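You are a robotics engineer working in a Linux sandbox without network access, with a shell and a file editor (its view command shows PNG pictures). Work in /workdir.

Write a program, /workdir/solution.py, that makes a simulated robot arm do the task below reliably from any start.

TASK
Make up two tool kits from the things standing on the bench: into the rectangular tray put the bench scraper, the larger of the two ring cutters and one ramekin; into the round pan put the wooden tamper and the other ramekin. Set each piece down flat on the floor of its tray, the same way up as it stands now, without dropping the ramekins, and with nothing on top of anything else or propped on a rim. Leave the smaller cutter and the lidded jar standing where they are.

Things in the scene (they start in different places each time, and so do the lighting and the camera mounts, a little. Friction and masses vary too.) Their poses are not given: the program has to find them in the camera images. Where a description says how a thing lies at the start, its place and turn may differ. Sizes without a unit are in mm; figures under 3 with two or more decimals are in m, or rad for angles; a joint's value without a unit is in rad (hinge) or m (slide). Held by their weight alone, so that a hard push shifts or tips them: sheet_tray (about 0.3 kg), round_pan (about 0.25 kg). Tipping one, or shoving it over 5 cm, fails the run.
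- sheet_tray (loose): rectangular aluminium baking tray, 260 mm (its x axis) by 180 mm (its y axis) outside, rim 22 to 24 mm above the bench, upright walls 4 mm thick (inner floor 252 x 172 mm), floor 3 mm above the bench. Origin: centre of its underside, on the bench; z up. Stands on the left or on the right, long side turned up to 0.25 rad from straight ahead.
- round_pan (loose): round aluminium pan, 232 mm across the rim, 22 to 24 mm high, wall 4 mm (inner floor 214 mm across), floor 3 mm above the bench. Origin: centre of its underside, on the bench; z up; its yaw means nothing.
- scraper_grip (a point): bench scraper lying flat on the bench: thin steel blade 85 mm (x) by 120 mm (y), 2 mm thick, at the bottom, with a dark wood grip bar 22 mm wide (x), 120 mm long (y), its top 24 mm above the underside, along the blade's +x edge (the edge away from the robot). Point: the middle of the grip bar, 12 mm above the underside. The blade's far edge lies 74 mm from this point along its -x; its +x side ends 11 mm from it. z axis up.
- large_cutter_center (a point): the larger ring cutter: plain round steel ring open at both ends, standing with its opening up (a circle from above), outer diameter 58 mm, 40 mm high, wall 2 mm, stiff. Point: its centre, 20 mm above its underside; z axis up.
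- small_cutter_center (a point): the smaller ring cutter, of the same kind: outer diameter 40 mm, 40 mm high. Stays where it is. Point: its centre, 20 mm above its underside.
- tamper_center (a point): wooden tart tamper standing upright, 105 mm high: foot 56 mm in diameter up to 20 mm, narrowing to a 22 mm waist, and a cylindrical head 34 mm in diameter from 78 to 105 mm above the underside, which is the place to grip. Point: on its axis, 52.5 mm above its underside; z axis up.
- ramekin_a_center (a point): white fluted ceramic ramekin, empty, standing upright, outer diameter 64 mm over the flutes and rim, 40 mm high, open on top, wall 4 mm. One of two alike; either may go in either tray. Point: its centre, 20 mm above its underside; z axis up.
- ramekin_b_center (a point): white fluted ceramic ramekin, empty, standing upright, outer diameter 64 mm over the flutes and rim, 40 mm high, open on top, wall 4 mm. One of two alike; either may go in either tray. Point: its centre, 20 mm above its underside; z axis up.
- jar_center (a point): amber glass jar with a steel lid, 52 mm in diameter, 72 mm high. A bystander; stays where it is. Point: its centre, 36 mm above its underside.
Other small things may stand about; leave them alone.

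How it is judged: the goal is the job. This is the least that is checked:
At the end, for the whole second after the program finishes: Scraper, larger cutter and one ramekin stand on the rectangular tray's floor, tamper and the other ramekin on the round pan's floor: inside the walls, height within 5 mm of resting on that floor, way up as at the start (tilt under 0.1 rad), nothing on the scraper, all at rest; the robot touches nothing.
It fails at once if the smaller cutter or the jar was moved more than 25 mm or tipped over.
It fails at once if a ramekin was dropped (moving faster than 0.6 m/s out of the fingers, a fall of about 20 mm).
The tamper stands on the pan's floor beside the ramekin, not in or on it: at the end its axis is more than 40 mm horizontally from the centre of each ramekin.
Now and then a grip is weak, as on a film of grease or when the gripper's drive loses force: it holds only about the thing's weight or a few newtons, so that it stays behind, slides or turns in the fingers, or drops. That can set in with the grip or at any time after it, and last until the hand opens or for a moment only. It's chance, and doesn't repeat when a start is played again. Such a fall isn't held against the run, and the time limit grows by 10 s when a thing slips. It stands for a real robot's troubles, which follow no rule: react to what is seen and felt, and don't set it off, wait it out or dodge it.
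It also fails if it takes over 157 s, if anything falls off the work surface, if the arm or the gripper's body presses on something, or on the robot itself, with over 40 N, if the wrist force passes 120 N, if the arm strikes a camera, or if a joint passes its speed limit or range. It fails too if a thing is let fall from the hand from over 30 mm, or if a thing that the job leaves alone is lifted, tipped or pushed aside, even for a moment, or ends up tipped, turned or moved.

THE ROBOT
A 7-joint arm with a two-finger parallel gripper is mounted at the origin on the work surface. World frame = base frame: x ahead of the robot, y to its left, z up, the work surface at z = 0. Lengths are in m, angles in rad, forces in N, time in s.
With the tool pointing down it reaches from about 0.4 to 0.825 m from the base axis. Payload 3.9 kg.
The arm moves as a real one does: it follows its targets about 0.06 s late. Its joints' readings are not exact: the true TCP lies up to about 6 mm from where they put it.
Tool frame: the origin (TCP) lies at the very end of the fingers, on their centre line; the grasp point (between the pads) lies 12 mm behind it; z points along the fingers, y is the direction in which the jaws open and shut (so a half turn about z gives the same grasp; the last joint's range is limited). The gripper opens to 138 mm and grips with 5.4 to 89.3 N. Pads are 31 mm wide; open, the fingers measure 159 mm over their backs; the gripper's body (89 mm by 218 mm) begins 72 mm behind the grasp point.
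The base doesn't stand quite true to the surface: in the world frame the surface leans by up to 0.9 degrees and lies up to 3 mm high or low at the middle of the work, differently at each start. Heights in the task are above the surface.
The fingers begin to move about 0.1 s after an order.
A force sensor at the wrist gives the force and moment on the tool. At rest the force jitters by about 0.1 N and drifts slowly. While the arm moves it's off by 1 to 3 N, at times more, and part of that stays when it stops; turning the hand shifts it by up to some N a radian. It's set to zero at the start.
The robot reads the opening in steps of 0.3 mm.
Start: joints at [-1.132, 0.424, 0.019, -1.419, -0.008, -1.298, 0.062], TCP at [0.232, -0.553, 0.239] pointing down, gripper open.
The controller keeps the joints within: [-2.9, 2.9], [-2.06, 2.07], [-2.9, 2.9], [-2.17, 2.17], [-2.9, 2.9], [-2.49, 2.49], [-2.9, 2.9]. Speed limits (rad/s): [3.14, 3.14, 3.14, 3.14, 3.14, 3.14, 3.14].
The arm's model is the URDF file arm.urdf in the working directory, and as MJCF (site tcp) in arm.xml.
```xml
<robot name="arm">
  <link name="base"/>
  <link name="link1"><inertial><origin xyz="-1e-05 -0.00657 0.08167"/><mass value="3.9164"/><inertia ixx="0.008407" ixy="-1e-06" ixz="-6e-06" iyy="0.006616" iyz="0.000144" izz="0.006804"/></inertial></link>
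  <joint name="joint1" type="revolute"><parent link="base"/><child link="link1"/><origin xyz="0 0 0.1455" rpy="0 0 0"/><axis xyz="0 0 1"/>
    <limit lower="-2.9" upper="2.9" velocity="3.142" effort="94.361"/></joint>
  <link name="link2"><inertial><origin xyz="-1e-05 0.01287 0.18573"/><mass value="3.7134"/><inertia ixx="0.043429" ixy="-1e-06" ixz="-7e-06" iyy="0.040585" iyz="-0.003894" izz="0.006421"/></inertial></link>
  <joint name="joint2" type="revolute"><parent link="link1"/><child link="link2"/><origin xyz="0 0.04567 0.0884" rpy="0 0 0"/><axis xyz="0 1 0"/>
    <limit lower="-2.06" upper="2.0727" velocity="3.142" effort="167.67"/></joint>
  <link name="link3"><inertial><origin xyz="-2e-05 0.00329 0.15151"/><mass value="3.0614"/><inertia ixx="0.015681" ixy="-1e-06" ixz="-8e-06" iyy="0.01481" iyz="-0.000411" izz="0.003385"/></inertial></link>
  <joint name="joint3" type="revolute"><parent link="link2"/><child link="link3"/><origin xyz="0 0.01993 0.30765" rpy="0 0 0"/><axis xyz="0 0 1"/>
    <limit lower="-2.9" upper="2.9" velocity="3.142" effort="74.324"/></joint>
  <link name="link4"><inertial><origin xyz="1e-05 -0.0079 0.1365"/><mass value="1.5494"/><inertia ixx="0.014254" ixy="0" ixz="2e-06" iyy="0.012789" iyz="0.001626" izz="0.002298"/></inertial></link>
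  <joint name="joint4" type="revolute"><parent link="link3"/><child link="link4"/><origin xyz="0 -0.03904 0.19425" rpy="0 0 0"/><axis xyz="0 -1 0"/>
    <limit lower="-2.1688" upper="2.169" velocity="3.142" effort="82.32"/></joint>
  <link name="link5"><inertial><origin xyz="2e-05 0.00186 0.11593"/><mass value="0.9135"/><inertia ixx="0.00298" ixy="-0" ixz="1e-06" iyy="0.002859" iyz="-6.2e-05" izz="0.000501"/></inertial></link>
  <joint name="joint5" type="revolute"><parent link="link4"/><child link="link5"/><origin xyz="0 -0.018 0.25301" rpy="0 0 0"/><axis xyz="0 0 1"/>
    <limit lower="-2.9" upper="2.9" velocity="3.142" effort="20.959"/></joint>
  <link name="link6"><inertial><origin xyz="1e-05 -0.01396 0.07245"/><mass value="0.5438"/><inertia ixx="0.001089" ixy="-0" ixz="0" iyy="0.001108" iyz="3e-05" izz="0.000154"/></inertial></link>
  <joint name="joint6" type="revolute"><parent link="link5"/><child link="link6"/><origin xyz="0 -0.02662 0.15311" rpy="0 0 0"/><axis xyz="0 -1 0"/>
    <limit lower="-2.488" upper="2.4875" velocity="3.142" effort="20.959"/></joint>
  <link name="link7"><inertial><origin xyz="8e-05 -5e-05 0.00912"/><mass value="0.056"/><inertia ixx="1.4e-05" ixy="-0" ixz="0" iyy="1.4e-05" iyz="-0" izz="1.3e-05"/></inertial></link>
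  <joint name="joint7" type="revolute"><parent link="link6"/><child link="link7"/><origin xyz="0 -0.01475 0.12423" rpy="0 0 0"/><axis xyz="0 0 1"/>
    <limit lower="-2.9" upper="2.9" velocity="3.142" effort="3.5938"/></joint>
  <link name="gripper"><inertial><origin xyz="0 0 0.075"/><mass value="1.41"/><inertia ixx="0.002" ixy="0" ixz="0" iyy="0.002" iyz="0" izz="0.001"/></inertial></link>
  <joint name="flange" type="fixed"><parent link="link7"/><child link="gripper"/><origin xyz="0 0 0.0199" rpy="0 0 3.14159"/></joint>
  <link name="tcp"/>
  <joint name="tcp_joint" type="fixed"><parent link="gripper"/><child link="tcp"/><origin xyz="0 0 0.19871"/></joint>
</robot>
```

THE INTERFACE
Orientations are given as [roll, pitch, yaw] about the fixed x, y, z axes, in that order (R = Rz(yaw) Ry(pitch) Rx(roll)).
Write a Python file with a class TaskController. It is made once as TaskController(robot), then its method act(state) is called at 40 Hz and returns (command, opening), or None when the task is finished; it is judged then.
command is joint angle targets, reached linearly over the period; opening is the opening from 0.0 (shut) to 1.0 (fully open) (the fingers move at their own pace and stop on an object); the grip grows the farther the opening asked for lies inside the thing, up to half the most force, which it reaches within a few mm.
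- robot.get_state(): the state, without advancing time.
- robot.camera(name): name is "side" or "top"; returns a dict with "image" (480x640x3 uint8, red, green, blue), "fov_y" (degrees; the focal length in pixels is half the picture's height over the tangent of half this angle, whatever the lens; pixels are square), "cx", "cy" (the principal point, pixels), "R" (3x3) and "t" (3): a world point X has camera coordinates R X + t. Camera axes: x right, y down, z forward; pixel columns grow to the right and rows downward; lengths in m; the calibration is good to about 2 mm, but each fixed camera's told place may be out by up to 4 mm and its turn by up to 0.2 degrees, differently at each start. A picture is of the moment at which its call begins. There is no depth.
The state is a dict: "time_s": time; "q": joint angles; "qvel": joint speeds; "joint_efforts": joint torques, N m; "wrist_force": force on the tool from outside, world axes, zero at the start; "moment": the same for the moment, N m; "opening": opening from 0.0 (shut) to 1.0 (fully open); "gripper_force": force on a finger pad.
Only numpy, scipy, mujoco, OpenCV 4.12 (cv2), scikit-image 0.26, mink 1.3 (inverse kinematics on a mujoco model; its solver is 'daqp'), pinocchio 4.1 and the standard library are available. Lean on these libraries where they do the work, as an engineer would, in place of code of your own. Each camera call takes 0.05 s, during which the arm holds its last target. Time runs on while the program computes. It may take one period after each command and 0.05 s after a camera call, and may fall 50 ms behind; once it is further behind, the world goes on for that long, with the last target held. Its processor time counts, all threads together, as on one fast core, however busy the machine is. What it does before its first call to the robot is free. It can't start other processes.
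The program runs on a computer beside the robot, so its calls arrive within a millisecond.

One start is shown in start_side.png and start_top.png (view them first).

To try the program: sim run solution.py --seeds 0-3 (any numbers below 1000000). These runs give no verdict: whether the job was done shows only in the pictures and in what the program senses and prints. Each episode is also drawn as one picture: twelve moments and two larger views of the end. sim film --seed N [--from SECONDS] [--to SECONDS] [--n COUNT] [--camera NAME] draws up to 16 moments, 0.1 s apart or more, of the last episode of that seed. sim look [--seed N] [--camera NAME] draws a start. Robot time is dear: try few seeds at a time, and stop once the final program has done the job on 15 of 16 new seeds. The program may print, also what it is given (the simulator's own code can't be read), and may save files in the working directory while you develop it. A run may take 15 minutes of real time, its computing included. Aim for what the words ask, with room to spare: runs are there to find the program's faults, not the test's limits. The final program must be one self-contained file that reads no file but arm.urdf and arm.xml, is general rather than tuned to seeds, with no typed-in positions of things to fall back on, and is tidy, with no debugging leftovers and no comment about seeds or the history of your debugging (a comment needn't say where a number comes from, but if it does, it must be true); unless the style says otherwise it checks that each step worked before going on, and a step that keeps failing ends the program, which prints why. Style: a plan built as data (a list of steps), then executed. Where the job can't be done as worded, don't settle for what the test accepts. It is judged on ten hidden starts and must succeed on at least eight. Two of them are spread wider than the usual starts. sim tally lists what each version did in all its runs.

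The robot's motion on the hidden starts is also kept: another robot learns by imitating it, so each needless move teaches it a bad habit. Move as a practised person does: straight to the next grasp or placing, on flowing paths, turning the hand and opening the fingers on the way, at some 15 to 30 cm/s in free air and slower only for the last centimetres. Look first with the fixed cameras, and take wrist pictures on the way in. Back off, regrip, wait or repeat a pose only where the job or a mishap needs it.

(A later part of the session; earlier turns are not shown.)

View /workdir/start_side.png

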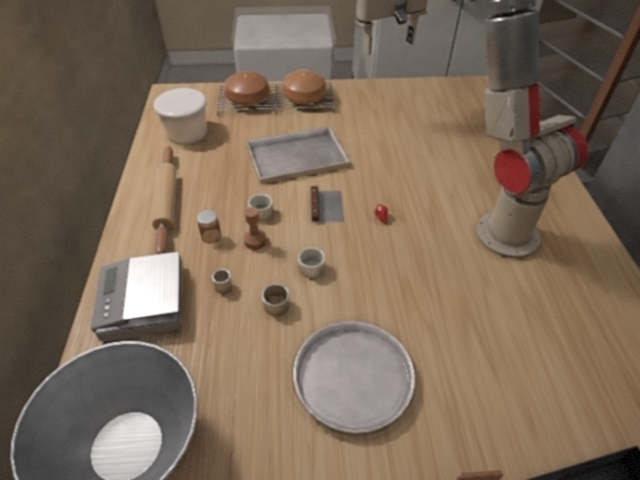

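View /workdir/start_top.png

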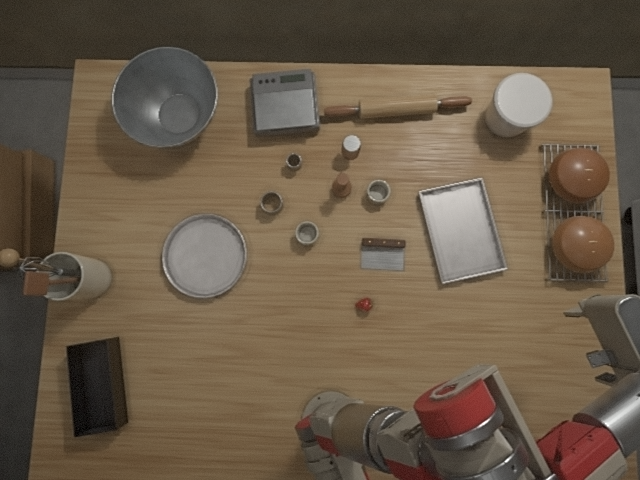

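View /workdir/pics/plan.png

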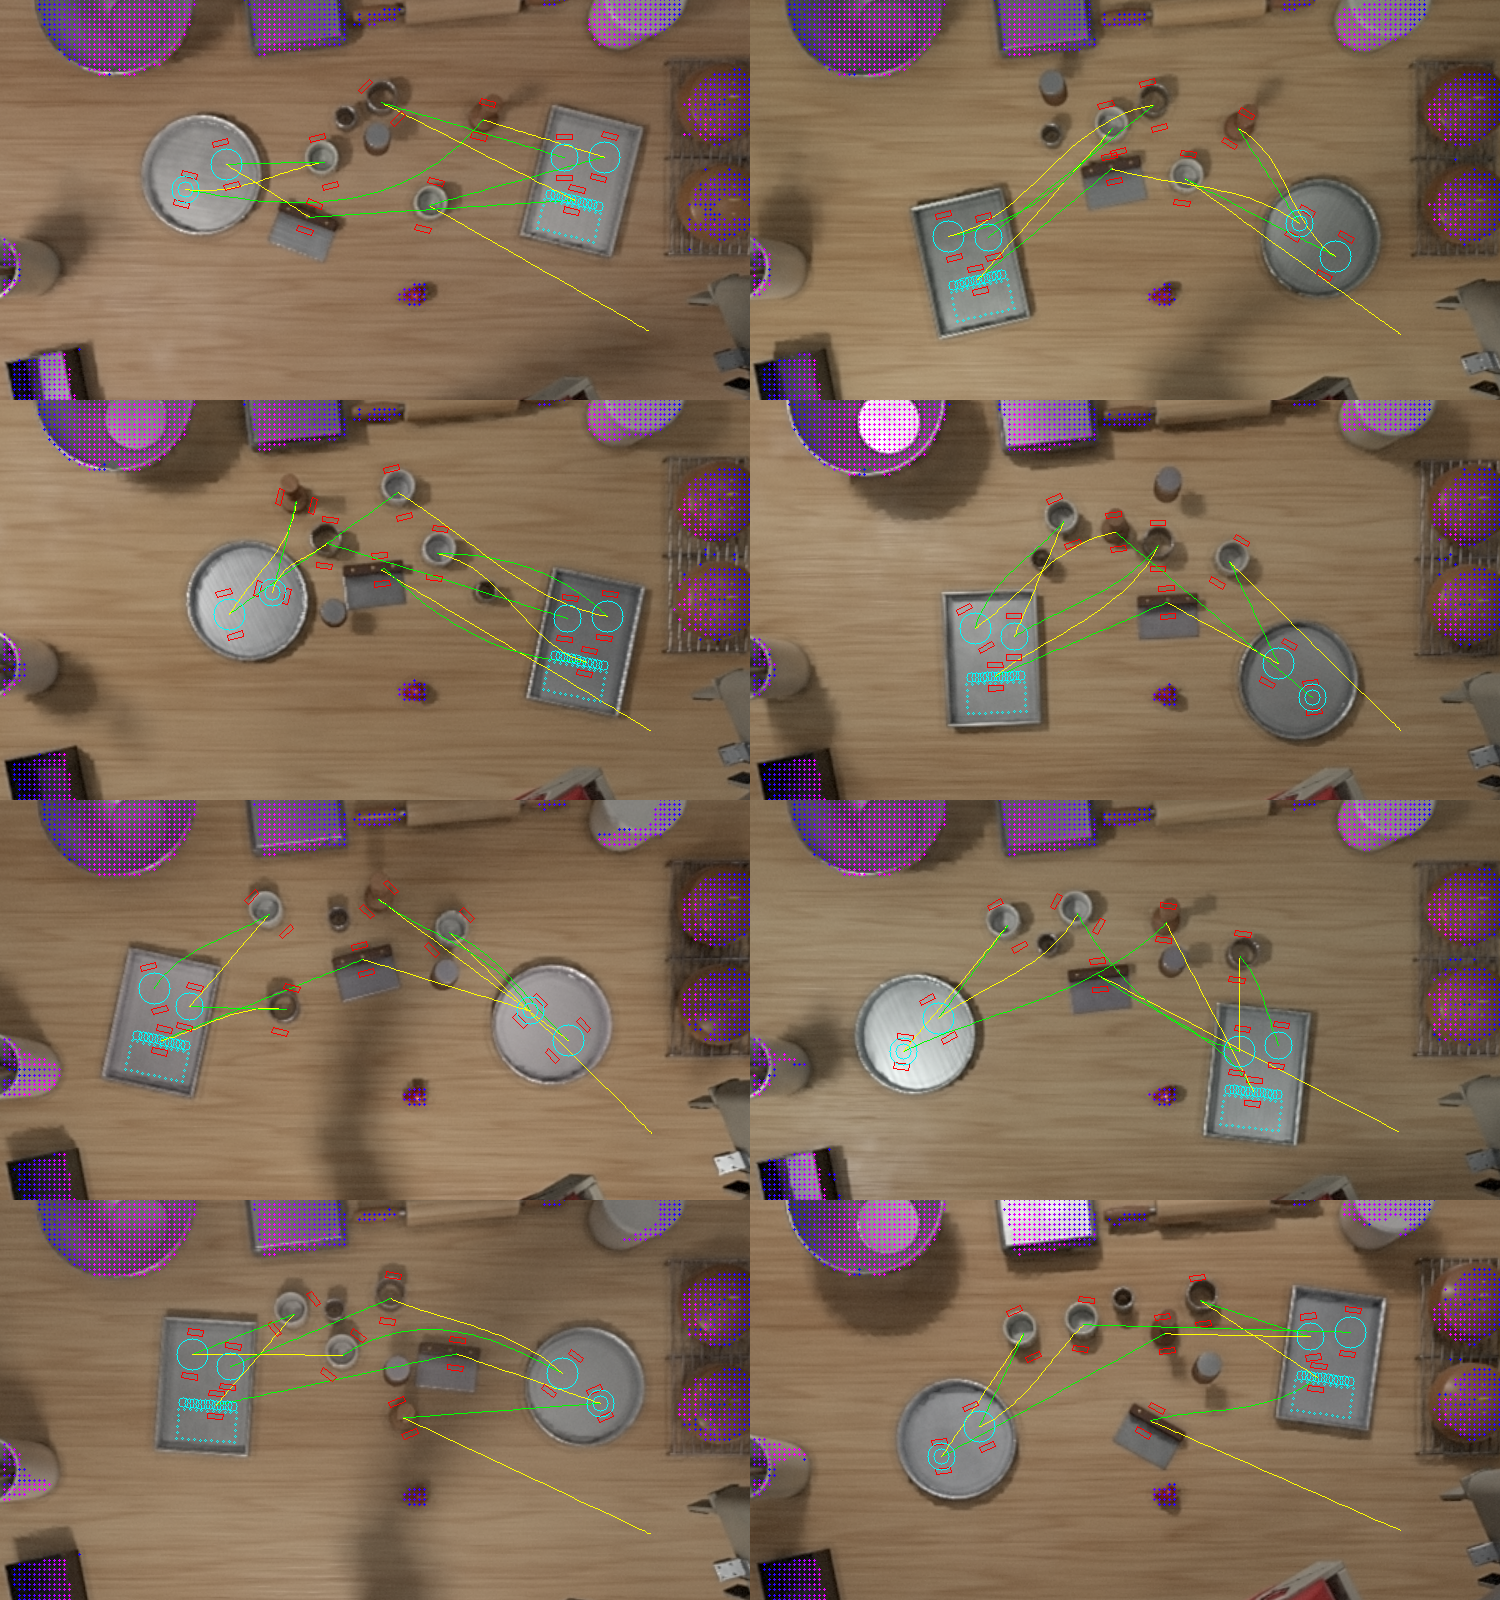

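```bash
cd /workdir; cat > dev/t3.py <<'E'
import sys,pickle; sys.path.insert(0,'.')
import numpy as np,cv2,solution as S
log,shots=pickle.load(open('data/probe.pkl','rb'))
ims=[]
for k in(2,3):
  st,p,sh=shots[k]; v=S.View(sh['side'],np.zeros((0,4)))
  H=v.projection@np.array([[.0005,0,p[0]-.15],[0,0,p[1]],[0,-.0005,p[2]+.25],[0,0,1]])
  im=cv2.warpPerspective(sh['side']['image'][...,::-1],H,(600,600),flags=cv2.INTER_CUBIC|cv2.WARP_INVERSE_MAP)
  for i in range(0,600,40): cv2.line(im,(i+20,0),(i+20,600),(0,255,0) if i==280 else(60,60,60));cv2.line(im,(0,i+20),(600,i+20),(0,255,0) if i in(480,280) else(60,60,60))
  ims.append(im)
st,p,sh=shots[2]; v=S.View(sh['top'],np.zeros((0,4)))
ims.append(v.plane(sh['top']['image'][...,::-1].copy(),p[2]+.11,S.Grid.around(p[:2],.15,.0005))[:600,:600])
cv2.imwrite('pics/o.png',np.hstack(ims))
E
python dev/t3.py
```

View /workdir/pics/o.png

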